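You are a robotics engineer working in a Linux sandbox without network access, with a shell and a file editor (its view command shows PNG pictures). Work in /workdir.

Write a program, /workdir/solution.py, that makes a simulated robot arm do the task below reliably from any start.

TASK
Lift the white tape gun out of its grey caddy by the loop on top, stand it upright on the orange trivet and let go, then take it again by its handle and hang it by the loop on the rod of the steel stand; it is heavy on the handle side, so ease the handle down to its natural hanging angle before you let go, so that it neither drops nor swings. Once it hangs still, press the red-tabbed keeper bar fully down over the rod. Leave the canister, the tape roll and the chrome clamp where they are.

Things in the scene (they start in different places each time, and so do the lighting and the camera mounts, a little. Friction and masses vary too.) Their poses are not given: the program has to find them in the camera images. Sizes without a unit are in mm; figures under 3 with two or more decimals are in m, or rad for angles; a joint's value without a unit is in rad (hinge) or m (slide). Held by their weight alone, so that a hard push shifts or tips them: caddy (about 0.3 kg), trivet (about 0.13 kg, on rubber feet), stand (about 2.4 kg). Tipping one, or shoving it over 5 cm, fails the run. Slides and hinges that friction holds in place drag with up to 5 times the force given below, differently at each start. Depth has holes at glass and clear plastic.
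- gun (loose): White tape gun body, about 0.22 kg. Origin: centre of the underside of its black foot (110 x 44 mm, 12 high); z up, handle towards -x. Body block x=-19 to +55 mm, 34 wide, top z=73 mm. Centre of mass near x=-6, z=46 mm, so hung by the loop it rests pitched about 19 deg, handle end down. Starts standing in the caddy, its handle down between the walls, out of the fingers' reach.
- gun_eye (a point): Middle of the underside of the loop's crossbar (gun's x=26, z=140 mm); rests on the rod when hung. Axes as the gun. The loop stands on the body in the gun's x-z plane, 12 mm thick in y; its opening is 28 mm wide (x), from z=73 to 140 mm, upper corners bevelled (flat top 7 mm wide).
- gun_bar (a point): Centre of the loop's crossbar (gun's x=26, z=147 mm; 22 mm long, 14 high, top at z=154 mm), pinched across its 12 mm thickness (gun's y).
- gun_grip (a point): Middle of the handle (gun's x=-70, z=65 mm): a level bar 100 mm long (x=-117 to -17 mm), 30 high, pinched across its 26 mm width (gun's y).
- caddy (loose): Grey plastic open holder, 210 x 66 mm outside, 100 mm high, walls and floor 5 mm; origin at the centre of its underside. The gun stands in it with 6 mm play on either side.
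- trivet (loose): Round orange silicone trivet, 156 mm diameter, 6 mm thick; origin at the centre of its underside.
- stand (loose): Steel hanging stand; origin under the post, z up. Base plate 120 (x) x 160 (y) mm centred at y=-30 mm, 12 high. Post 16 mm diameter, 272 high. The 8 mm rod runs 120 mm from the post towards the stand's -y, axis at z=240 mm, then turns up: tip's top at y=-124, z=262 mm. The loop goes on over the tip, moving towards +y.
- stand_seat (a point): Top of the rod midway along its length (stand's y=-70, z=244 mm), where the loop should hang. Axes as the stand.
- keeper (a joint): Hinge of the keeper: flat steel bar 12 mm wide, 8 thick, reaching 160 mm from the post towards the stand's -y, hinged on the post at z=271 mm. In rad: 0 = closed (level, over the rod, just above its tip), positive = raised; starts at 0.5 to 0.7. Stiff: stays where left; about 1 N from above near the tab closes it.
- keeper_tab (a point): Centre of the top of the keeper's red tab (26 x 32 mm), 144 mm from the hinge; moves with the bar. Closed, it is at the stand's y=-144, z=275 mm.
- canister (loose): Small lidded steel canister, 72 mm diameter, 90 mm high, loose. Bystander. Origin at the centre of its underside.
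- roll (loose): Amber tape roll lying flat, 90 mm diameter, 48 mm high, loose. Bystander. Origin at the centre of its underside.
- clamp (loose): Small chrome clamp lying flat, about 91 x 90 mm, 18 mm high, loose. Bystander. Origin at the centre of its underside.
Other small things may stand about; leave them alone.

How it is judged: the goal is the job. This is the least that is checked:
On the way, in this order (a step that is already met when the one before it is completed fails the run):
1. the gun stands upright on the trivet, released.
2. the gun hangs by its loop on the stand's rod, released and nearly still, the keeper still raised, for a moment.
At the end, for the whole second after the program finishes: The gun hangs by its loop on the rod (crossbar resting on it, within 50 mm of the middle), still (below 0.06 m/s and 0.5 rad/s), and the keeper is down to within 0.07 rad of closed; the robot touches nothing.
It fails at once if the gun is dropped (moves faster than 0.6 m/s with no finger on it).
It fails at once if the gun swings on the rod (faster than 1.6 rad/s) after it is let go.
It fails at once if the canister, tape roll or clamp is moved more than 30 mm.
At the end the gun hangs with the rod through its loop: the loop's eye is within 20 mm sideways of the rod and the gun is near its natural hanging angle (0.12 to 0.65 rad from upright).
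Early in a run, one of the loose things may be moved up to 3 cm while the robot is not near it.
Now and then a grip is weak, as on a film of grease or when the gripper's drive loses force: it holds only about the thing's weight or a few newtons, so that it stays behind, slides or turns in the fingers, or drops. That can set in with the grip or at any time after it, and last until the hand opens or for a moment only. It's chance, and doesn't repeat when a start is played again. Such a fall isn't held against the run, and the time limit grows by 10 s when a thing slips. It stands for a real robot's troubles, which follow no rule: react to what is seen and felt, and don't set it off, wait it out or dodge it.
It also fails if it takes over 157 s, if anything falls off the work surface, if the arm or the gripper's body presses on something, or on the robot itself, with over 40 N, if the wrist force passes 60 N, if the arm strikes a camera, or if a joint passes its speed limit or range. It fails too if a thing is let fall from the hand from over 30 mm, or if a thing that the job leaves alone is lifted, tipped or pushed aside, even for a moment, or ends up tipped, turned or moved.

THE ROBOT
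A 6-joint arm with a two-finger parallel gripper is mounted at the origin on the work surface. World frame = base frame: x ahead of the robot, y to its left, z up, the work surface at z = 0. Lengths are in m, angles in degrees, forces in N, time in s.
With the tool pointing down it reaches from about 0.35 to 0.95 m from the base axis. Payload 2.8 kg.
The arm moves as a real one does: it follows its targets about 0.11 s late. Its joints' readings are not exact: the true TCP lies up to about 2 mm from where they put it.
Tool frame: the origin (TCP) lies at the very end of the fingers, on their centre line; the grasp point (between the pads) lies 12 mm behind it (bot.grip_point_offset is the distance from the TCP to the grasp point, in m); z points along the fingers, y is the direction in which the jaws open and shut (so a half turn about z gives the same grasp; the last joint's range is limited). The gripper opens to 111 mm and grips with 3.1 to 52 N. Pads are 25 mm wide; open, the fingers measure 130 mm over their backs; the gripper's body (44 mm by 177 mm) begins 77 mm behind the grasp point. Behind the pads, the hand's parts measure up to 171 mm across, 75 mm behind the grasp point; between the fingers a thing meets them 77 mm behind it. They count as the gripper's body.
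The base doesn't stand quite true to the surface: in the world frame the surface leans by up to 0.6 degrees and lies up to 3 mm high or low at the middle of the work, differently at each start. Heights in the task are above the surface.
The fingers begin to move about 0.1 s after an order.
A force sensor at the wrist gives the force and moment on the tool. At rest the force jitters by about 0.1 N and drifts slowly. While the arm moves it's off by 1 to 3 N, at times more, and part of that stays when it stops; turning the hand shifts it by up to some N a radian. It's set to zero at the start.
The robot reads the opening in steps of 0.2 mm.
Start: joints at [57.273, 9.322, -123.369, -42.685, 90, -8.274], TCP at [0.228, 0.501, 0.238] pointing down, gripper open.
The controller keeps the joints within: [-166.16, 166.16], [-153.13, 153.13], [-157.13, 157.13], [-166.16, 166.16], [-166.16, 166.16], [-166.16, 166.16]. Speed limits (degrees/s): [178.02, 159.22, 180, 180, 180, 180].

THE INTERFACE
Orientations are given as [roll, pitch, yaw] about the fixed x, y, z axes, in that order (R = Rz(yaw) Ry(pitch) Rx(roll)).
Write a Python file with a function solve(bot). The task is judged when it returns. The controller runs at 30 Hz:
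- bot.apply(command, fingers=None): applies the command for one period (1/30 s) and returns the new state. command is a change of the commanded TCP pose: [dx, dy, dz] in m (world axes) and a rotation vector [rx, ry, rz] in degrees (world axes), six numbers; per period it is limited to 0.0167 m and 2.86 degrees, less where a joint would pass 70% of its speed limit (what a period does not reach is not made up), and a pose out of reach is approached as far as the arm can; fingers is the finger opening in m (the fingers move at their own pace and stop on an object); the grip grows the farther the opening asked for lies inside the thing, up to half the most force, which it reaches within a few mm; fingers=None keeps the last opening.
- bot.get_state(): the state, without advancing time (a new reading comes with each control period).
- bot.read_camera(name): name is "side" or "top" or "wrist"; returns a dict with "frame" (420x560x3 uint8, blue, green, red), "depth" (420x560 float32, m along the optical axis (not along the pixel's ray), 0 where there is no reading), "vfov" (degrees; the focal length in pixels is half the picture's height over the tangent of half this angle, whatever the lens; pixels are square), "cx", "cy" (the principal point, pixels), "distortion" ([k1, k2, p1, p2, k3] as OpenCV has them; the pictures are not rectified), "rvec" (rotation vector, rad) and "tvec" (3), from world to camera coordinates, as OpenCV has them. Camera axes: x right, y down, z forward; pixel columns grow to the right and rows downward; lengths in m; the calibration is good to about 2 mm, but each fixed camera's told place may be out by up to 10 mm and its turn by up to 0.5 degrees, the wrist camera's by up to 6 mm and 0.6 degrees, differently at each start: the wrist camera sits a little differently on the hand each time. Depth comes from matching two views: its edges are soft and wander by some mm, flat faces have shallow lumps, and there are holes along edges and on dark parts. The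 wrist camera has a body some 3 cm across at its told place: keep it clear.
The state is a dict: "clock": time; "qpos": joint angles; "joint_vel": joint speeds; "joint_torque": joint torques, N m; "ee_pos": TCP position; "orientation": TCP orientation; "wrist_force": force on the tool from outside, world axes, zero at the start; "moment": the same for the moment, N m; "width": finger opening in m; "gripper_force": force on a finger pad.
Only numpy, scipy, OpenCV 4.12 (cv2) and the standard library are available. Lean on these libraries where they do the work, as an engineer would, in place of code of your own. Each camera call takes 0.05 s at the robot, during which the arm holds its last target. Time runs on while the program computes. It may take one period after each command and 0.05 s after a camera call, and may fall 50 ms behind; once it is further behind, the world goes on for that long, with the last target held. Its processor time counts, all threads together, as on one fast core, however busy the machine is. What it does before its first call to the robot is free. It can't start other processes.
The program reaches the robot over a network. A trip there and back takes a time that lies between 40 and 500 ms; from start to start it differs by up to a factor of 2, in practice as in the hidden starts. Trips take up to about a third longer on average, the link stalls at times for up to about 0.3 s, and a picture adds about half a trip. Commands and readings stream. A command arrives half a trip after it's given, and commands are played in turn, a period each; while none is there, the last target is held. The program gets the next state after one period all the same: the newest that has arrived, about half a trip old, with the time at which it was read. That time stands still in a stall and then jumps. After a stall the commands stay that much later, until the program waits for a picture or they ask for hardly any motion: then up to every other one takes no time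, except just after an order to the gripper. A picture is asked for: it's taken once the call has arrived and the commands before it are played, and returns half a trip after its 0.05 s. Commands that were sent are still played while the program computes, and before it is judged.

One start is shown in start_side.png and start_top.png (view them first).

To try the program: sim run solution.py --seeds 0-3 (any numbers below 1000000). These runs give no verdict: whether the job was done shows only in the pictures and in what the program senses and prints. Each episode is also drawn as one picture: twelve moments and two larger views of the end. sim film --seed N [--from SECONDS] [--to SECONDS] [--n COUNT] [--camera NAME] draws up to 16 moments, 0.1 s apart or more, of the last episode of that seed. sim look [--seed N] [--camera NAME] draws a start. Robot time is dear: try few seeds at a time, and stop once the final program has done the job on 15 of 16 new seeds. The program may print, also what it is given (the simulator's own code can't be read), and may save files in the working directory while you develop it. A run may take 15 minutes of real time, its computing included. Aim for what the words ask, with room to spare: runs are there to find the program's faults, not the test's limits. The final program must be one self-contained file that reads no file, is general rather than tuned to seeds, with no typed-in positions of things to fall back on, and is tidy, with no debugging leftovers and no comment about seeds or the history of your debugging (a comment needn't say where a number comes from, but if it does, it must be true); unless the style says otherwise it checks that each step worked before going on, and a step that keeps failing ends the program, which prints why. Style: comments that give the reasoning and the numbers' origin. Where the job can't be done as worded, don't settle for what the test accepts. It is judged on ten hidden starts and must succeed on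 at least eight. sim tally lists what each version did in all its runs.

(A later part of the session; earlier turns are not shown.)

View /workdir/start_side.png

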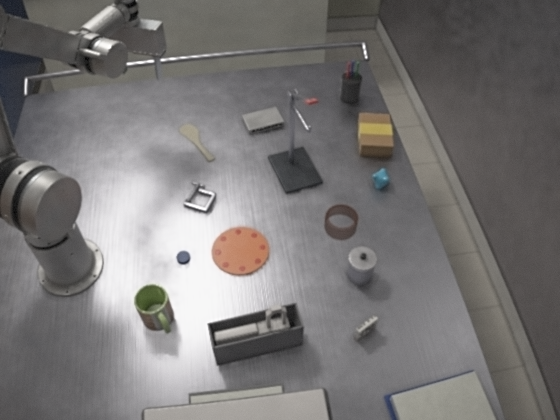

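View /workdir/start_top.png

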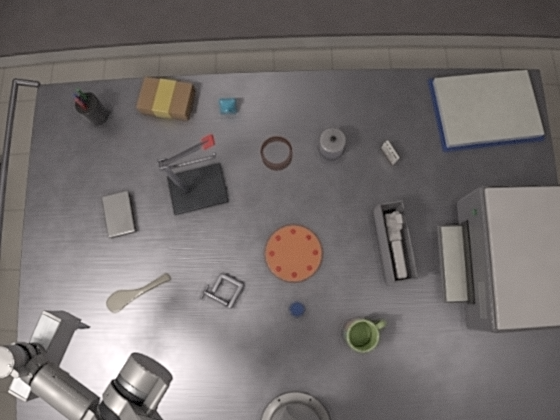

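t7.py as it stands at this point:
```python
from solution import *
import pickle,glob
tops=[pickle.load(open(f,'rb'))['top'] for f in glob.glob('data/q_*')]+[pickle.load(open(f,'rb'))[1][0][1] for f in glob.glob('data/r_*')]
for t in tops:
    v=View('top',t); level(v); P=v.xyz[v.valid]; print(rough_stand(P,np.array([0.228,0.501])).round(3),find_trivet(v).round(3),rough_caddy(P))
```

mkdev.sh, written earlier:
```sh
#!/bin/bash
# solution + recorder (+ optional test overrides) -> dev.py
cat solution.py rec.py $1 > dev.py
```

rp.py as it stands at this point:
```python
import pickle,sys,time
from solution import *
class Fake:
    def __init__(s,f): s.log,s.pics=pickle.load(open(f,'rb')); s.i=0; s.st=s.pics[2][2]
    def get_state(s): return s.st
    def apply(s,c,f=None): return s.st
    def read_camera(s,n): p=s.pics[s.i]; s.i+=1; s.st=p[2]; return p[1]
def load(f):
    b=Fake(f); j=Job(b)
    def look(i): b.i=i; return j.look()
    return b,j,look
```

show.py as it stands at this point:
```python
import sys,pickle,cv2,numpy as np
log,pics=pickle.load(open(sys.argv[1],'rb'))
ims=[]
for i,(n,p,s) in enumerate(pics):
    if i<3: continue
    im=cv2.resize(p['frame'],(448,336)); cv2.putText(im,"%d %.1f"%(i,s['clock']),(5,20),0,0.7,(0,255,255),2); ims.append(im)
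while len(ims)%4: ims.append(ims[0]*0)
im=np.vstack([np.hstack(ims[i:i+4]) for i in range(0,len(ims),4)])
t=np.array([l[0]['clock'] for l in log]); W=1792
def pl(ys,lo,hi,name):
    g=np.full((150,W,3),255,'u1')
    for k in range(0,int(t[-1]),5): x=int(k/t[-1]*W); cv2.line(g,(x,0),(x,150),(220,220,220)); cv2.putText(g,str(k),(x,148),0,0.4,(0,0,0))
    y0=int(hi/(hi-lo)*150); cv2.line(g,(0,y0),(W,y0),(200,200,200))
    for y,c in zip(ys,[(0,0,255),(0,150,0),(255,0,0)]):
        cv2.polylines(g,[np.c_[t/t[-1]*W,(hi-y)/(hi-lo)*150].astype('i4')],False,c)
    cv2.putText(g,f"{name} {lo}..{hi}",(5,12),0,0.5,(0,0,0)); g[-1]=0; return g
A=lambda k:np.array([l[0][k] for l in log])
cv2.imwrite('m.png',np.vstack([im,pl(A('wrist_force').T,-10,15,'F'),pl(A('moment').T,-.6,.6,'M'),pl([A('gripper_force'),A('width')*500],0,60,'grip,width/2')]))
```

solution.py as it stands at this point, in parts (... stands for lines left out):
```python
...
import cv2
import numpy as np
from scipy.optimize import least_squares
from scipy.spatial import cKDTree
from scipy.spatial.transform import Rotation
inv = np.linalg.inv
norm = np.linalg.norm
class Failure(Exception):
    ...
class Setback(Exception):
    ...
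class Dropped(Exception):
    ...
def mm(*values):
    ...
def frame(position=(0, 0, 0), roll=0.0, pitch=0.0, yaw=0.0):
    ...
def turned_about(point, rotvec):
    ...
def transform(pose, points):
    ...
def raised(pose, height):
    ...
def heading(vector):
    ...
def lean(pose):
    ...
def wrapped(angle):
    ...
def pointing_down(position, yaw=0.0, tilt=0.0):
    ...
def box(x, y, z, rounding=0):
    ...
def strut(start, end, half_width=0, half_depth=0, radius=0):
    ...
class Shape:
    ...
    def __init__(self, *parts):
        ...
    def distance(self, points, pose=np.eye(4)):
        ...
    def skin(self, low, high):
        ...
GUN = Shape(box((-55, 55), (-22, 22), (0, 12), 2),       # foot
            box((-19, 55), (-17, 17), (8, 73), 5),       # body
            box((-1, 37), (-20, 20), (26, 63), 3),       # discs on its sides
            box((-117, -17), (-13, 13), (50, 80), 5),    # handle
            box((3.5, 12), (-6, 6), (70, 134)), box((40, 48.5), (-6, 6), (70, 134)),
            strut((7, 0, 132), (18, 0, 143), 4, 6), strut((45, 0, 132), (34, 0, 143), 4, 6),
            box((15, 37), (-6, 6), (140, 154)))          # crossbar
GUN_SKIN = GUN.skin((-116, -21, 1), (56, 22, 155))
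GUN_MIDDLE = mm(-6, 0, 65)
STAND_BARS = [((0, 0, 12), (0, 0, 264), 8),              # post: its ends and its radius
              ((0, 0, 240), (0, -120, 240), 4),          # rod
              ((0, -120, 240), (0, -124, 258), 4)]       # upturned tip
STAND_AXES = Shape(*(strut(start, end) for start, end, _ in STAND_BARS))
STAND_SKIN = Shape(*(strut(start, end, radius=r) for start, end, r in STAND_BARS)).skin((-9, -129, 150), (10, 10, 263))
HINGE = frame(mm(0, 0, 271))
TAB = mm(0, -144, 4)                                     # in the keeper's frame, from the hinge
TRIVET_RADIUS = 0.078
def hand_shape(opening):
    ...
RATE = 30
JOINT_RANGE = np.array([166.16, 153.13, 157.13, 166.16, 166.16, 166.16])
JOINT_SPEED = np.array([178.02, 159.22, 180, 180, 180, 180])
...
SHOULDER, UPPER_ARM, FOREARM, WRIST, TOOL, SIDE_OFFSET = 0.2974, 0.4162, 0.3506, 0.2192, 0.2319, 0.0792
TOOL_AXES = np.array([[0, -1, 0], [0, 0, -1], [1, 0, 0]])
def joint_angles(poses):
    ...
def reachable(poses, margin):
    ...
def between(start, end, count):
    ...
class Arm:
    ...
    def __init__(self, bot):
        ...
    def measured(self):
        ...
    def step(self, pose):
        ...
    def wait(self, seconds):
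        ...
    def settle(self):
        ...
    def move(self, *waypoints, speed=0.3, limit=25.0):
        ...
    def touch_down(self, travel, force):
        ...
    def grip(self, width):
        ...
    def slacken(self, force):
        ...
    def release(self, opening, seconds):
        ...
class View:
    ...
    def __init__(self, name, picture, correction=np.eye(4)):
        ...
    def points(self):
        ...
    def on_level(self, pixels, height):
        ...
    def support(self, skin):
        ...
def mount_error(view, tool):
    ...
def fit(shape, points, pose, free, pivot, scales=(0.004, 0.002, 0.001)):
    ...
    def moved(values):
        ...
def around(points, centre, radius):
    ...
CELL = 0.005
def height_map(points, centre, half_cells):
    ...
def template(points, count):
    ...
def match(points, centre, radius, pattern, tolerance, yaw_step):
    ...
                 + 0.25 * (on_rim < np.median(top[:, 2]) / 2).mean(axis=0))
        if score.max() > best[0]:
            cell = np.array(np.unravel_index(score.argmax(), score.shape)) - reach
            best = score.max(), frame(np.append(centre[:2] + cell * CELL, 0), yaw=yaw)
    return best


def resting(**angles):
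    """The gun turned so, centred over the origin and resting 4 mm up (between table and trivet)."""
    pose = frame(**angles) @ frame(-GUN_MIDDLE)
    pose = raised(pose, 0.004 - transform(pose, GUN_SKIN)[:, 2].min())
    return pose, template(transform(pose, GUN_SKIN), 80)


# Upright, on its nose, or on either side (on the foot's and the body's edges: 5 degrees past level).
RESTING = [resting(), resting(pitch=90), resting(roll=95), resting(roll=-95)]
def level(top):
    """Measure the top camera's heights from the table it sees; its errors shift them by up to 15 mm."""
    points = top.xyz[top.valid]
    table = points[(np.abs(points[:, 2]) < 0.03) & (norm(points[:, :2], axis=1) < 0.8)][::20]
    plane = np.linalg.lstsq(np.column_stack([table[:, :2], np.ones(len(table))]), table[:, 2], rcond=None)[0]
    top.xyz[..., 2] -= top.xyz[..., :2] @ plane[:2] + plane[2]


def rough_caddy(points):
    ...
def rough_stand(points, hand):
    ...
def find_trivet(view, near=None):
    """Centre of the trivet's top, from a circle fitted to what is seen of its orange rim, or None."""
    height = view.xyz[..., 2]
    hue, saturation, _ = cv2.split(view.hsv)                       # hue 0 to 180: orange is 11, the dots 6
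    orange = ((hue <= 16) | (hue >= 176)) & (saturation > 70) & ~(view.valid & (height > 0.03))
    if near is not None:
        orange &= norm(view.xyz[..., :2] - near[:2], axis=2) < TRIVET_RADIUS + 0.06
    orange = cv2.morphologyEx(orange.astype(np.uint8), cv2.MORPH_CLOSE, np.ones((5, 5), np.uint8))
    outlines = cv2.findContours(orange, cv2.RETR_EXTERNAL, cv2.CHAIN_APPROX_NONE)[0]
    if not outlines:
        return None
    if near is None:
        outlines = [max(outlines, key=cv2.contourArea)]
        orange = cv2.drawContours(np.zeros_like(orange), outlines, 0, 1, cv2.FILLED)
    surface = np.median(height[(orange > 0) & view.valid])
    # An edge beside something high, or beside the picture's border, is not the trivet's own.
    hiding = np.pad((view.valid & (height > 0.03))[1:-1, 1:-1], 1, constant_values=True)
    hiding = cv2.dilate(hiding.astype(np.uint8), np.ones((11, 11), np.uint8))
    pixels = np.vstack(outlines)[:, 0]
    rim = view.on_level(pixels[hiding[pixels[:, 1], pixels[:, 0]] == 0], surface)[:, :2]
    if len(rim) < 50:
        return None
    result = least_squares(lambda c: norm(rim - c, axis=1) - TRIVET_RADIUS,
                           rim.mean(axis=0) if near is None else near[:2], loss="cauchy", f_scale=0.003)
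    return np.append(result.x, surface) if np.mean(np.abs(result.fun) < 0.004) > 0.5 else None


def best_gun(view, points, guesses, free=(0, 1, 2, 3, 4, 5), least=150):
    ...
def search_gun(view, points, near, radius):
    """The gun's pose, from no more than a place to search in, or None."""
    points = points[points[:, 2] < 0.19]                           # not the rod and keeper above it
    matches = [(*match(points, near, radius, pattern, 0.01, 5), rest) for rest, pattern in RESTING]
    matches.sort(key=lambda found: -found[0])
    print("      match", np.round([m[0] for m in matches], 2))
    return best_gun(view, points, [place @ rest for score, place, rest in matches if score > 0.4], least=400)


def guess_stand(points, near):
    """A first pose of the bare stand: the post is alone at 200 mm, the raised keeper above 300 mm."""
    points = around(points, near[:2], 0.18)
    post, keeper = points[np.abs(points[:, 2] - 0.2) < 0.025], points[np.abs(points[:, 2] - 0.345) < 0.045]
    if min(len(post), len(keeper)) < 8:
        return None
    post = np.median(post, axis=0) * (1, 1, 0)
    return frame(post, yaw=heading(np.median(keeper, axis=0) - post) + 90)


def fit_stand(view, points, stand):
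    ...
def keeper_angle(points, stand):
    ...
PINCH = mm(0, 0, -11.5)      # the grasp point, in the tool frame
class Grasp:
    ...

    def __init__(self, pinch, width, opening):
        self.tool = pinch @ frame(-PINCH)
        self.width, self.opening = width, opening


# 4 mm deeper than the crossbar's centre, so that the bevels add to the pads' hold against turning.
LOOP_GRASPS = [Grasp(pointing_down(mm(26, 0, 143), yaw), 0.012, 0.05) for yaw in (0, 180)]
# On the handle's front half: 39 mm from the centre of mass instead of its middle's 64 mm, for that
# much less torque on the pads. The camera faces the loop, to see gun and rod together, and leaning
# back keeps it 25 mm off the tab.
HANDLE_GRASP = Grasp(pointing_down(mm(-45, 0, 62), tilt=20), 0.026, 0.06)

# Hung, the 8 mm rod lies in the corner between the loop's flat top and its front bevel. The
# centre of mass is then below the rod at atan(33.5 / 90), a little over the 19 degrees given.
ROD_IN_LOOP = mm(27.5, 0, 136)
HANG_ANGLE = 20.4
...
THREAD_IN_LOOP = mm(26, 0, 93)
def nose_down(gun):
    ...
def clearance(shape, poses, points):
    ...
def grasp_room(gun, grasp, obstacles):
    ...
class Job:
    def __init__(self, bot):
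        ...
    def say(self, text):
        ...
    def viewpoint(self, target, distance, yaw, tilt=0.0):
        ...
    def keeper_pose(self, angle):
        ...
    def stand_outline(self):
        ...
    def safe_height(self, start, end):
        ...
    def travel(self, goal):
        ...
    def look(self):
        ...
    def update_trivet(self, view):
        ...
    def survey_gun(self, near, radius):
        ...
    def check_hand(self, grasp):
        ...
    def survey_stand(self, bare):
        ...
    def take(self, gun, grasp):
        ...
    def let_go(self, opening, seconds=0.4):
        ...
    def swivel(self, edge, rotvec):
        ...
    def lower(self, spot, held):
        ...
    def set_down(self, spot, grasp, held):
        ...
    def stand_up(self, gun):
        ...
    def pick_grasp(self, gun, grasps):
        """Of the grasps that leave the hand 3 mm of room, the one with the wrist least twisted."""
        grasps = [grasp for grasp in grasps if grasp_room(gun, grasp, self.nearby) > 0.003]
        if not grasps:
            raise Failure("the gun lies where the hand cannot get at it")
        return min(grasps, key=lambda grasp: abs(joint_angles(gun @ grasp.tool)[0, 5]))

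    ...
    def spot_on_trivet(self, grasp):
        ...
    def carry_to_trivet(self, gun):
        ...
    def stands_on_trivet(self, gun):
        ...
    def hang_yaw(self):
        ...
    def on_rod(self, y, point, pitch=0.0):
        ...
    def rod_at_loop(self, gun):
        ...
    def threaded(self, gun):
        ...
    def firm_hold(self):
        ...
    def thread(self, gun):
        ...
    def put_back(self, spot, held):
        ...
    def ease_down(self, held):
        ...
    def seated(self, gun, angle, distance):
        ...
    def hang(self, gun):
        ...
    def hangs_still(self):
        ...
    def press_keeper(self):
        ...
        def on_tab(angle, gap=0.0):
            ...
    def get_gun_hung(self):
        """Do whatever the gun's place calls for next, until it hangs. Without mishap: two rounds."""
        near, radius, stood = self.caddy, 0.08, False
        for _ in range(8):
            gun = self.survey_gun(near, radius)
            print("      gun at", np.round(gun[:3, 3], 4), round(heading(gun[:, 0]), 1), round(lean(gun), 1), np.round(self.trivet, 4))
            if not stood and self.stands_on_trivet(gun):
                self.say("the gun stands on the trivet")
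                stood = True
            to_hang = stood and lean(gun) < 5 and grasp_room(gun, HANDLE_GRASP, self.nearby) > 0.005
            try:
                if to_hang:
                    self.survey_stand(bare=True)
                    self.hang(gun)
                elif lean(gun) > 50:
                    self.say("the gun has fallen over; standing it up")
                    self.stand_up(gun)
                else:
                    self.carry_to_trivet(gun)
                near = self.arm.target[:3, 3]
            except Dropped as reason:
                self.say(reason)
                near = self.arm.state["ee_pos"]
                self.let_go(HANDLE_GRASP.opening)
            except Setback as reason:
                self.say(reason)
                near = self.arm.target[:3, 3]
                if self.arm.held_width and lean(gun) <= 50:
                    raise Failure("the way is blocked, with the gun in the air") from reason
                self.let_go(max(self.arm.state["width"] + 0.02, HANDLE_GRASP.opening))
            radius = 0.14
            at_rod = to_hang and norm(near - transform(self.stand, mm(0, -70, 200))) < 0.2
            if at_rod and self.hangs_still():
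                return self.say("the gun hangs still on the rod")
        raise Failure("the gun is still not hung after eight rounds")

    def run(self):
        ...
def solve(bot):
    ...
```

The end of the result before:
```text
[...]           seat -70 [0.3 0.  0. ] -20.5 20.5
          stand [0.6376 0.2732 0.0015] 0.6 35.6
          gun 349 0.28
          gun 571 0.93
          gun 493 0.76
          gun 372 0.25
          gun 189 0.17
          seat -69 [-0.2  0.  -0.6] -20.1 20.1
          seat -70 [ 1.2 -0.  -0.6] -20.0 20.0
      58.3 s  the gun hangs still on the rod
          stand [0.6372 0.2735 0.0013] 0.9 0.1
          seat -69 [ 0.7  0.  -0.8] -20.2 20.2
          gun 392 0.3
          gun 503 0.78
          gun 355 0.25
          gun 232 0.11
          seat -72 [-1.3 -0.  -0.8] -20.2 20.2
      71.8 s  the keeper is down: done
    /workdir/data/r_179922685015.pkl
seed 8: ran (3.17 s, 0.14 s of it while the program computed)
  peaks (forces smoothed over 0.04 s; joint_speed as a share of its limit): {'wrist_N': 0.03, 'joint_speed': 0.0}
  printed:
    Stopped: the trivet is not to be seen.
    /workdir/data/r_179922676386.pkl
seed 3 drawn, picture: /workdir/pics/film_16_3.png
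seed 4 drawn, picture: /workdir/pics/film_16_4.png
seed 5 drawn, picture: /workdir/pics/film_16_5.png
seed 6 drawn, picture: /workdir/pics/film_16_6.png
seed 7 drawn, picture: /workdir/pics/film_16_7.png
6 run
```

```bash
cd /workdir; cat > t8.py <<'E'
from rp import *
import glob
log,pics=pickle.load(open('data/r_179922676386.pkl','rb'))
v=View('top',pics[0][1]); level(v); h,s_,_=cv2.split(v.hsv); m=((h<=16)|(h>=176))&(s_>70)
im=pics[0][1]['frame'].copy(); im2=im.copy(); im2[m]=(0,255,0); im2[m&v.valid&(v.xyz[...,2]>0.03)]=(255,0,0)
b,j,look=load('data/r_179922675615.pkl'); v,P=look(3); P=P[P[:,2]<0.19]
im3=b.pics[3][1]['frame'].copy()
for (rest,pat),c in zip(RESTING,[(0,255,0),(0,0,255),(255,0,0),(0,255,255)]):
    sc,pl=match(P,j.caddy,0.08,pat,0.01,5); g=fit(GUN,around(P,transform(pl@rest,GUN_MIDDLE),0.15),pl@rest,[0,1,2,3,4,5],GUN_MIDDLE)
    print(sc,v.support(transform(g,GUN_SKIN)),g[:3,3],lean(g))
    px=cv2.projectPoints(transform(inv(v.camera)@g,GUN_SKIN[::9]),np.zeros(3),np.zeros(3),*v.lens)[0][:,0].astype(int)
    for p in px: cv2.circle(im3,tuple(map(int,p)),0,c)
cv2.imwrite('m.png',np.hstack([im,im2,im3]))
for f in sorted(glob.glob('data/r_*')):
    v=View('top',pickle.load(open(f,'rb'))[1][0][1]); level(v); c=around(np.dstack([v.xyz,v.hsv]).reshape(-1,6),np.array([0.5,0.0]),0.025); t=around(np.dstack([v.xyz,v.hsv]).reshape(-1,6),np.array([0.3,-0.05]),0.05)
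    print(f,np.median(c[:,3:],0),np.median(t[:,3:],0))
E
python3 t8.py
```

View /workdir/m.png

```text
numpy/_core/fromnumeric.py:3860: RuntimeWarning: Mean of empty slice.
  return _methods._mean(a, axis=axis, dtype=dtype,
numpy/_core/_methods.py:144: RuntimeWarning: invalid value encountered in scalar divide
  ret = ret.dtype.type(ret / rcount)
Traceback (most recent call last):
  File "/workdir/t8.py", line 6, in <module>
    b,j,look=load('data/r_179922675615.pkl'); v,P=look(3); P=P[P[:,2]<0.19]
             ~~~~^^^^^^^^^^^^^^^^^^^^^^^^^^^
  File "/workdir/rp.py", line 9, in load
    b=Fake(f); j=Job(b)
                 ~~~^^^
  File "/workdir/solution.py", line 642, in __init__
    self.correction = frame(self.mount[:3, :3].T @ mount_error(wrist, self.arm.target))
                                                   ~~~~~~~~~~~^^^^^^^^^^^^^^^^^^^^^^^^
  File "/workdir/solution.py", line 384, in mount_error
    raise Failure("the wrist camera does not show the hand where it should be")
solution.Failure: the wrist camera does not show the hand where it should be
```

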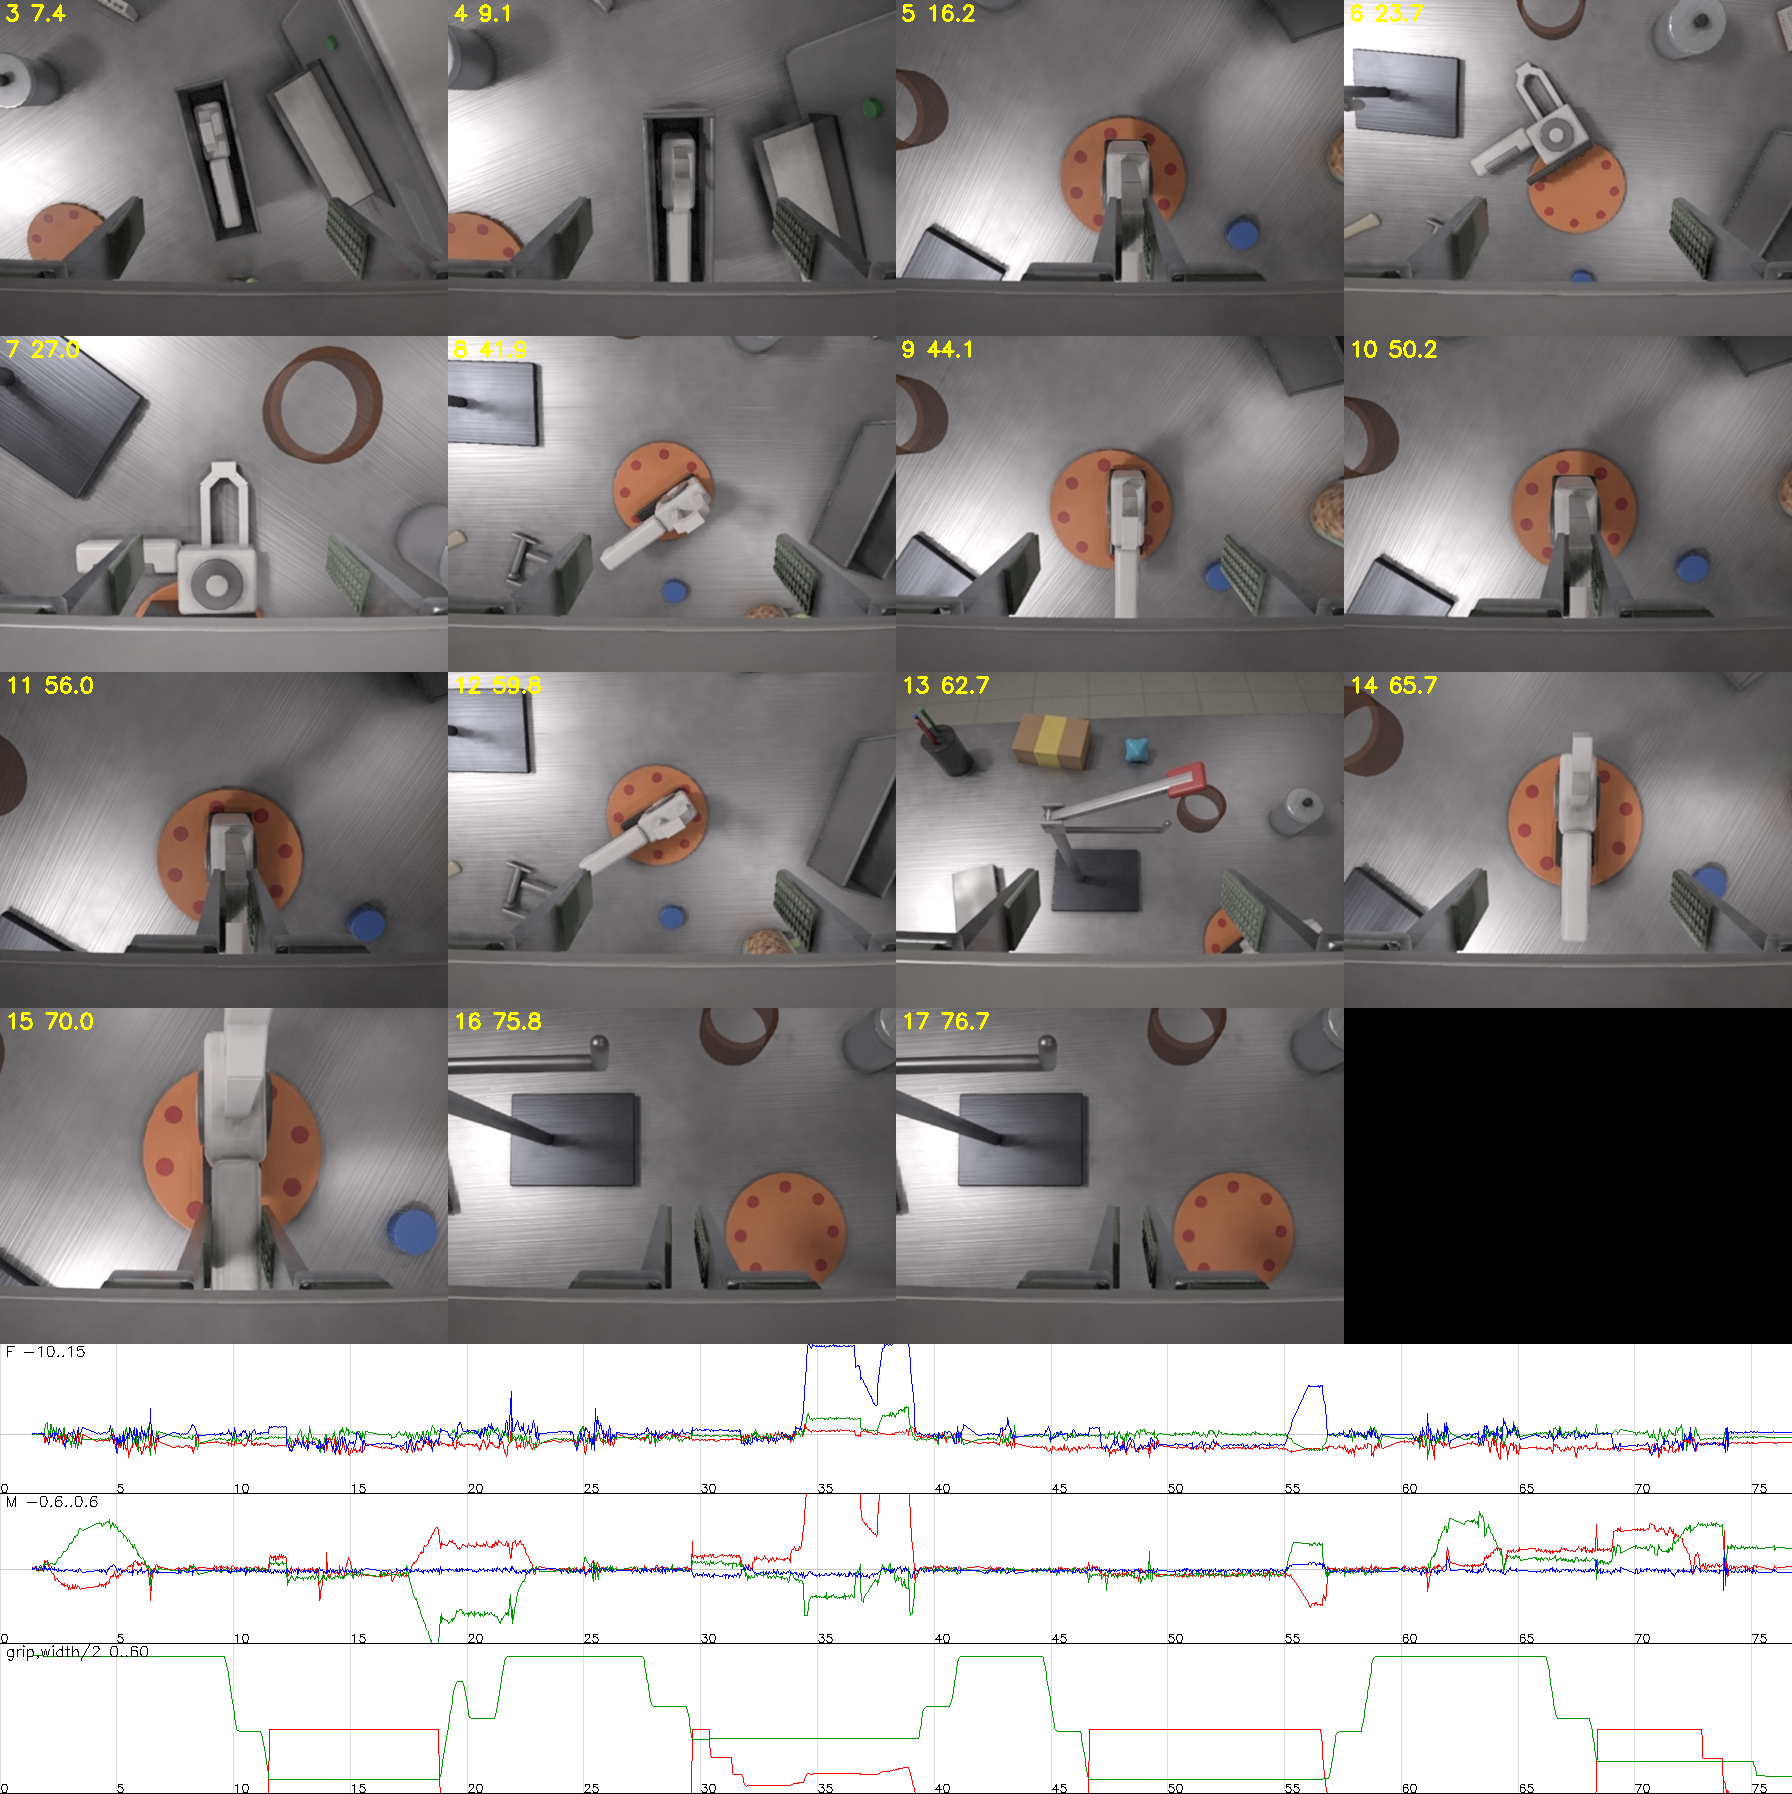

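```bash
cd /workdir; sed -i 's/s.st=s.pics\[2\]\[2\]/s.st=s.pics[1][2]/' rp.py; sed -i 's/if i<3: continue/if i<2: continue/' show.py; rm m.png; python3 t8.py
```

View /workdir/m.png

```text
caddy 0.865
stand points 131 112
0.559375 (np.int64(838), np.float64(1.0)) [ 4.86604917e-01 -3.03519316e-01  1.52527301e-04] 0.6380689843224352
0.375 (np.int64(413), np.float64(0.11162162162162162)) [ 0.58479682 -0.38927362  0.03882066] 82.6162966766299
0.5 (np.int64(820), np.float64(0.41289023162134947)) [ 0.46930645 -0.46806498  0.02942376] 91.93061399722767
0.5593750000000001 (np.int64(1041), np.float64(0.7239221140472879)) [ 0.46831166 -0.4758183   0.02963581] 91.17498167680745
data/r_179922516317.pkl [ 10. 138. 156.] [ 30.   6. 153.]
data/r_179922520308.pkl [ 10. 138. 173.] [ 15.  14. 109.]
data/r_179922638779.pkl [ 10. 138. 156.] [ 30.   6. 153.]
data/r_179922644119.pkl [ 10. 141. 144.] [ 15.  10. 103.]
data/r_179922658912.pkl [ 10. 141. 144.] [ 15.  10. 103.]
data/r_179922675400.pkl [ 10. 130. 142.] [113.  12. 112.]
data/r_179922675608.pkl [  9. 141. 162.] [160.  10. 103.]
data/r_179922675615.pkl [  9. 138. 147.] [  5.  12. 122.]
data/r_179922676173.pkl [  9. 136. 191.] [ 20.  15. 107.]
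data/r_179922676386.pkl [ 10. 136. 159.] [  0.   2. 141.]
data/r_179922685015.pkl [ 10. 135. 157.] [ 19.  14. 106.]
```

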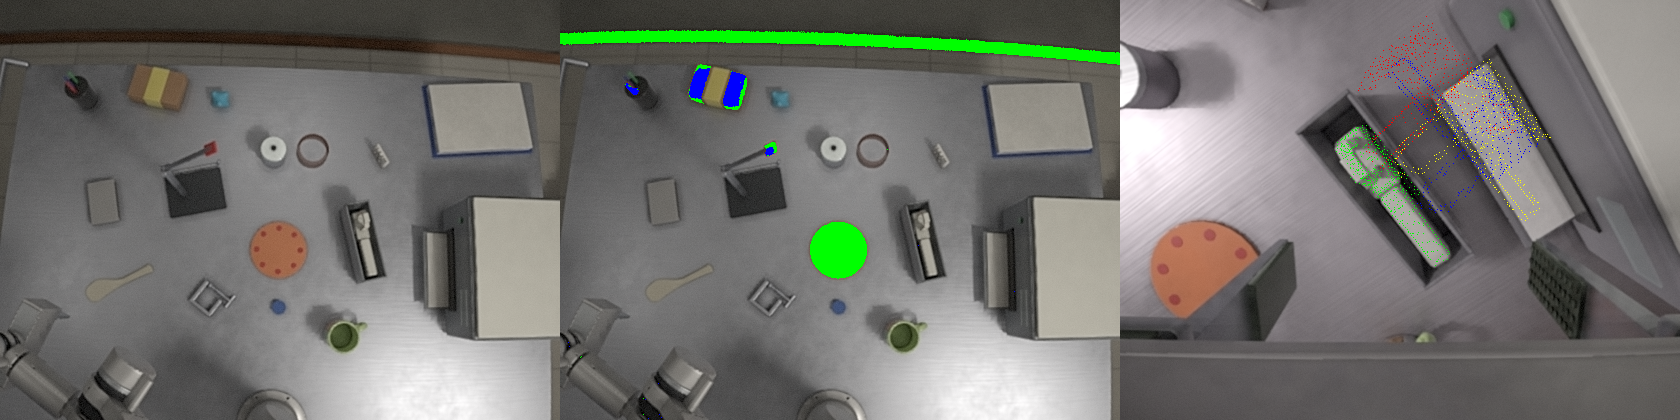

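```bash
cd /workdir; python3 - <<'E'
s=open('solution.py').read()
def rep(a,b,new):
    global s
    i=s.index(a); j=s.index(b,i) if b else len(s); s=s[:i]+new+s[j:]
def sub(a,b):
    global s
    assert a in s,a
    s=s.replace(a,b)
sub("& ~(view.valid & (height > 0.03))\n    if near is not None:\n        orange &= norm(view.xyz[..., :2] - near[:2], axis=2) < TRIVET_RADIUS + 0.06\n",
"& view.valid & (np.abs(height) < 0.025)\n    centre, radius = (np.zeros(2), 0.95) if near is None else (near[:2], TRIVET_RADIUS + 0.06)\n    orange &= norm(view.xyz[..., :2] - centre, axis=2) < radius\n")
rep("def resting(","def level(",'''def resting(least_score, **angles):
    """A way to lie: the gun turned so, 4 mm up (between table and trivet), and its template."""
    pose = frame(**angles) @ frame(-GUN_MIDDLE)
    pose = raised(pose, 0.004 - transform(pose, GUN_SKIN)[:, 2].min())
    return pose, template(transform(pose, GUN_SKIN), 80), least_score


# In the open the gun scores about 0.8, between the caddy's walls 0.55. On its side it is flat
# enough to score 0.55 on any box, so more is asked there.
RESTING = [resting(0.4),
           resting(0.65, roll=93), resting(0.65, roll=-93),        # on the foot's edge and a disc
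           resting(0.55, pitch=90),                                # on its nose
           resting(0.4, pitch=-25), resting(0.4, pitch=-50)]       # its foot caught on the caddy's rim


''')
rep("    matches = [(*match(points, near","def guess_stand(",'''    for rest, pattern, least_score in RESTING:
        score, place = match(points, near, radius, pattern, 0.01, 5)
        print("      match", round(score, 2))
        gun = best_gun(view, points, [place @ rest], least=400) if score > least_score else None
        if gun is not None:
            return gun
    return None


''')
rep("LOOP_GRASPS = ","# On the handle's front",'''# The tilted ones are for a gun that leans.
LOOP_GRASPS = [Grasp(frame(mm(26, 0, 143), pitch=tilt) @ pointing_down((0, 0, 0), yaw), 0.012, 0.05)
               for tilt in (0, 25, 50) for yaw in (0, 180)]
''')
sub('''the one with the wrist least twisted."""''','''the one with it most upright and least twisted."""''')
sub('''        return min(grasps, key=lambda grasp: abs(joint_angles(gun @ grasp.tool)[0, 5]))''',
'''        return min(grasps, key=lambda grasp: abs(joint_angles(gun @ grasp.tool)[0, 5]) - 8 * lean(gun @ grasp.tool))''')
sub("                elif lean(gun) > 50:","                elif fallen:")
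sub("            to_hang = stood","            fallen = lean(gun) > 70 or abs(gun[2, 1]) > 0.7\n            to_hang = stood")
sub("if self.arm.held_width and lean(gun) <= 50:","if self.arm.held_width and not fallen:")
open('solution.py','w').write(s)
E
python3 t7.py | grep -v "^[cs]"; python3 - <<'E'
from rp import *
b,j,look=load('data/r_179922658912.pkl')
for i in (3,6,8): v,P=look(i); t=time.time(); g=search_gun(v,P,np.array([0.5,0.0 if i>3 else -0.3,0]),0.2); print(g[:3,3],lean(g),time.time()-t)
E
cat > tb.py <<'E'

# loop grip turns; handle grip turns before the tip; then turns on the rod
_n={'a':0,'b':0,'c':0}
def weak(a,f):
    a.slacken(f); a.wait(1.0); print("   weak force",a.state['gripper_force']); a.opening=a.held_width-0.012; a.wait(0.5)
_ch=Job.check_hand
def check_hand(self,grasp):
    _n['a']+=1
    if _n['a']==1: weak(self.arm,4)
    return _ch(self,grasp)
Job.check_hand=check_hand
_fh=Job.firm_hold
def firm_hold(self):
    _n['b']+=1
    if _n['b']==2: weak(self.arm,4.5)
    return _fh(self)
Job.firm_hold=firm_hold
_th=Job.thread
def thread(self,gun):
    _th(self,gun); a=self.arm; a.move(raised(a.target,0.012),speed=0.05); weak(a,4)
Job.thread=thread
E
./mkdev.sh tb.py; sim run dev.py --seeds 8 | grep -v "stand support\|stand points\|   gun [0-9]"
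```

```text
[0.621 0.22  0.28 ] [ 0.496 -0.023  0.004] [ 0.49 -0.23  0.  ]
[0.617 0.212 0.28 ] [0.492 0.007 0.004] [ 0.5   -0.315  0.   ]
[0.618 0.243 0.28 ] [0.511 0.027 0.004] [ 0.525 -0.31   0.   ]
[0.636 0.217 0.28 ] [0.463 0.03  0.004] [ 0.54  -0.255  0.   ]
[0.621 0.22  0.28 ] [ 0.496 -0.023  0.004] [ 0.49 -0.23  0.  ]
[0.616 0.204 0.28 ] [ 0.523 -0.009  0.004] [ 0.515 -0.245  0.   ]
[0.621 0.22  0.28 ] [ 0.496 -0.023  0.004] [ 0.49 -0.23  0.  ]
[0.664 0.188 0.28 ] [ 0.513 -0.035  0.003] [ 0.51  -0.305  0.   ]
[0.646 0.206 0.28 ] [ 0.52  -0.04   0.004] [ 0.475 -0.32   0.   ]
[0.65  0.217 0.28 ] [ 0.523 -0.001  0.004] [ 0.535 -0.28   0.   ]
[0.634 0.2   0.28 ] [ 0.47  -0.011  0.004] [ 0.49  -0.235  0.   ]
[0.618 0.243 0.28 ] [0.511 0.027 0.004] [ 0.525 -0.31   0.   ]
[0.617 0.212 0.28 ] [0.492 0.007 0.004] [ 0.5   -0.315  0.   ]
[0.617 0.212 0.28 ] [0.492 0.007 0.004] [ 0.5   -0.315  0.   ]
caddy 0.8575
stand points 162 98
      match 0.63
[ 0.50474583 -0.30633712  0.00185836] 0.44329908511545063 0.2497563362121582
      match 0.52
      gun 535 0.23
      match 0.72
      gun 1102 0.47
      match 0.89
[0.52300606 0.03321761 0.03012112] 98.98515296560926 0.8975558280944824
      match 0.84
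[ 0.46591531 -0.00494194  0.00543255] 0.8731065543268295 0.24898195266723633
seed 8: ran (159.17 s, 4.07 s of it while the program computed)
  peaks (forces smoothed over 0.04 s; joint_speed as a share of its limit): {'wrist_N': 13.83, 'joint_speed': 0.55}
  printed:
    caddy 0.845
          stand [ 0.617   0.2616 -0.0032] 12.9 36.3
          match 0.58
          gun at [ 0.5126 -0.226   0.0049] 11.5 0.6 [ 0.4864 -0.0046  0.0058]
       weak force 3.6955816950649023
          held [-0.  0. -4.] -8.4
      20.8 s  the gun is turned -8 degrees; setting it on its edge
          held [-0.2 -0.3 -3.7] -2.2
          down 3.3 2.2
          match 0.81
          gun at [ 0.4889 -0.0093  0.0061] -60.2 0.2 [ 0.4854 -0.0017  0.0067]
      31.9 s  the gun stands on the trivet
          stand [ 0.6172  0.2623 -0.0019] 12.2 35.6
          held [ 0.7 -0.7 -0.5] 0.2
       weak force 4.064762368798256
          held [-1.2  0.6 -3.1] 42.0
      49.5 s  the gun has moved in the fingers
          held [-1.3 -0.1 -3. ] 42.0
          held [-1.2  0.  -3.1] 42.0
      54.8 s  the gun is turned 42 degrees; setting it on its edge
          held [-1.2 -0.8 -1.7] 0.3
          down -1.3 0.3
      67.8 s  the loop did not get onto the rod; the gun is back on its foot
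          match 0.82
          gun at [ 0.4873 -0.0074  0.0063] -59.9 0.3 [ 0.4849 -0.002   0.007 ]
          stand [ 0.6172  0.2618 -0.0021] 12.3 35.8
          held [ 0.8 -0.8 -0.7] 0.1
          held [-0.  -0.8 -3.6] 6.3
      86.3 s  the gun has moved in the fingers
          held [ 0.1 -0.2 -3.6] 6.3
          held [ 0.2 -0.  -3.6] 6.2
      91.0 s  the gun is turned 6 degrees; setting it on its edge
          held [ 0.2 -0.7 -3.4] 0.4
          down -0.7 0.4
     102.5 s  the loop did not get onto the rod; the gun is back on its foot
          match 0.81
          gun at [ 0.4881 -0.0067  0.0063] -59.0 0.3 [ 0.485  -0.0022  0.007 ]
          stand [ 0.6168  0.2619 -0.0017] 12.5 35.7
          held [ 0.6  0.1 -0.5] 0.3
          held [ 0.5 -0.1 -0.6] 0.3
          refit [ 1.000e-01 -1.247e+02  2.401e+02]
       weak force 2.7791007980704308
          held [-0.4 -0.  -1.7] 10.7
          held [ 0.4  0.1 -1.2] -0.0
          seat -70 [-0.6 -0.  -0.9] -20.4 20.4
          stand [ 0.617   0.2616 -0.0021] 12.6 35.9
          seat -69 [ 0.6  0.  -0.9] -20.6 20.6
          seat -68 [ 0.5  0.  -0.7] -20.6 20.6
     143.2 s  the gun hangs still on the rod
          stand [ 0.6169  0.2627 -0.0017] 12.6 0.2
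          seat -70 [ 0.2  0.  -0.7] -20.6 20.6
          seat -69 [-0.   0.  -0.5] -20.5 20.5
     157.0 s  the keeper is down: done
    /workdir/data/r_179922710750.pkl
seed 8 drawn, picture: /workdir/pics/film_17_8.png
1 run
```

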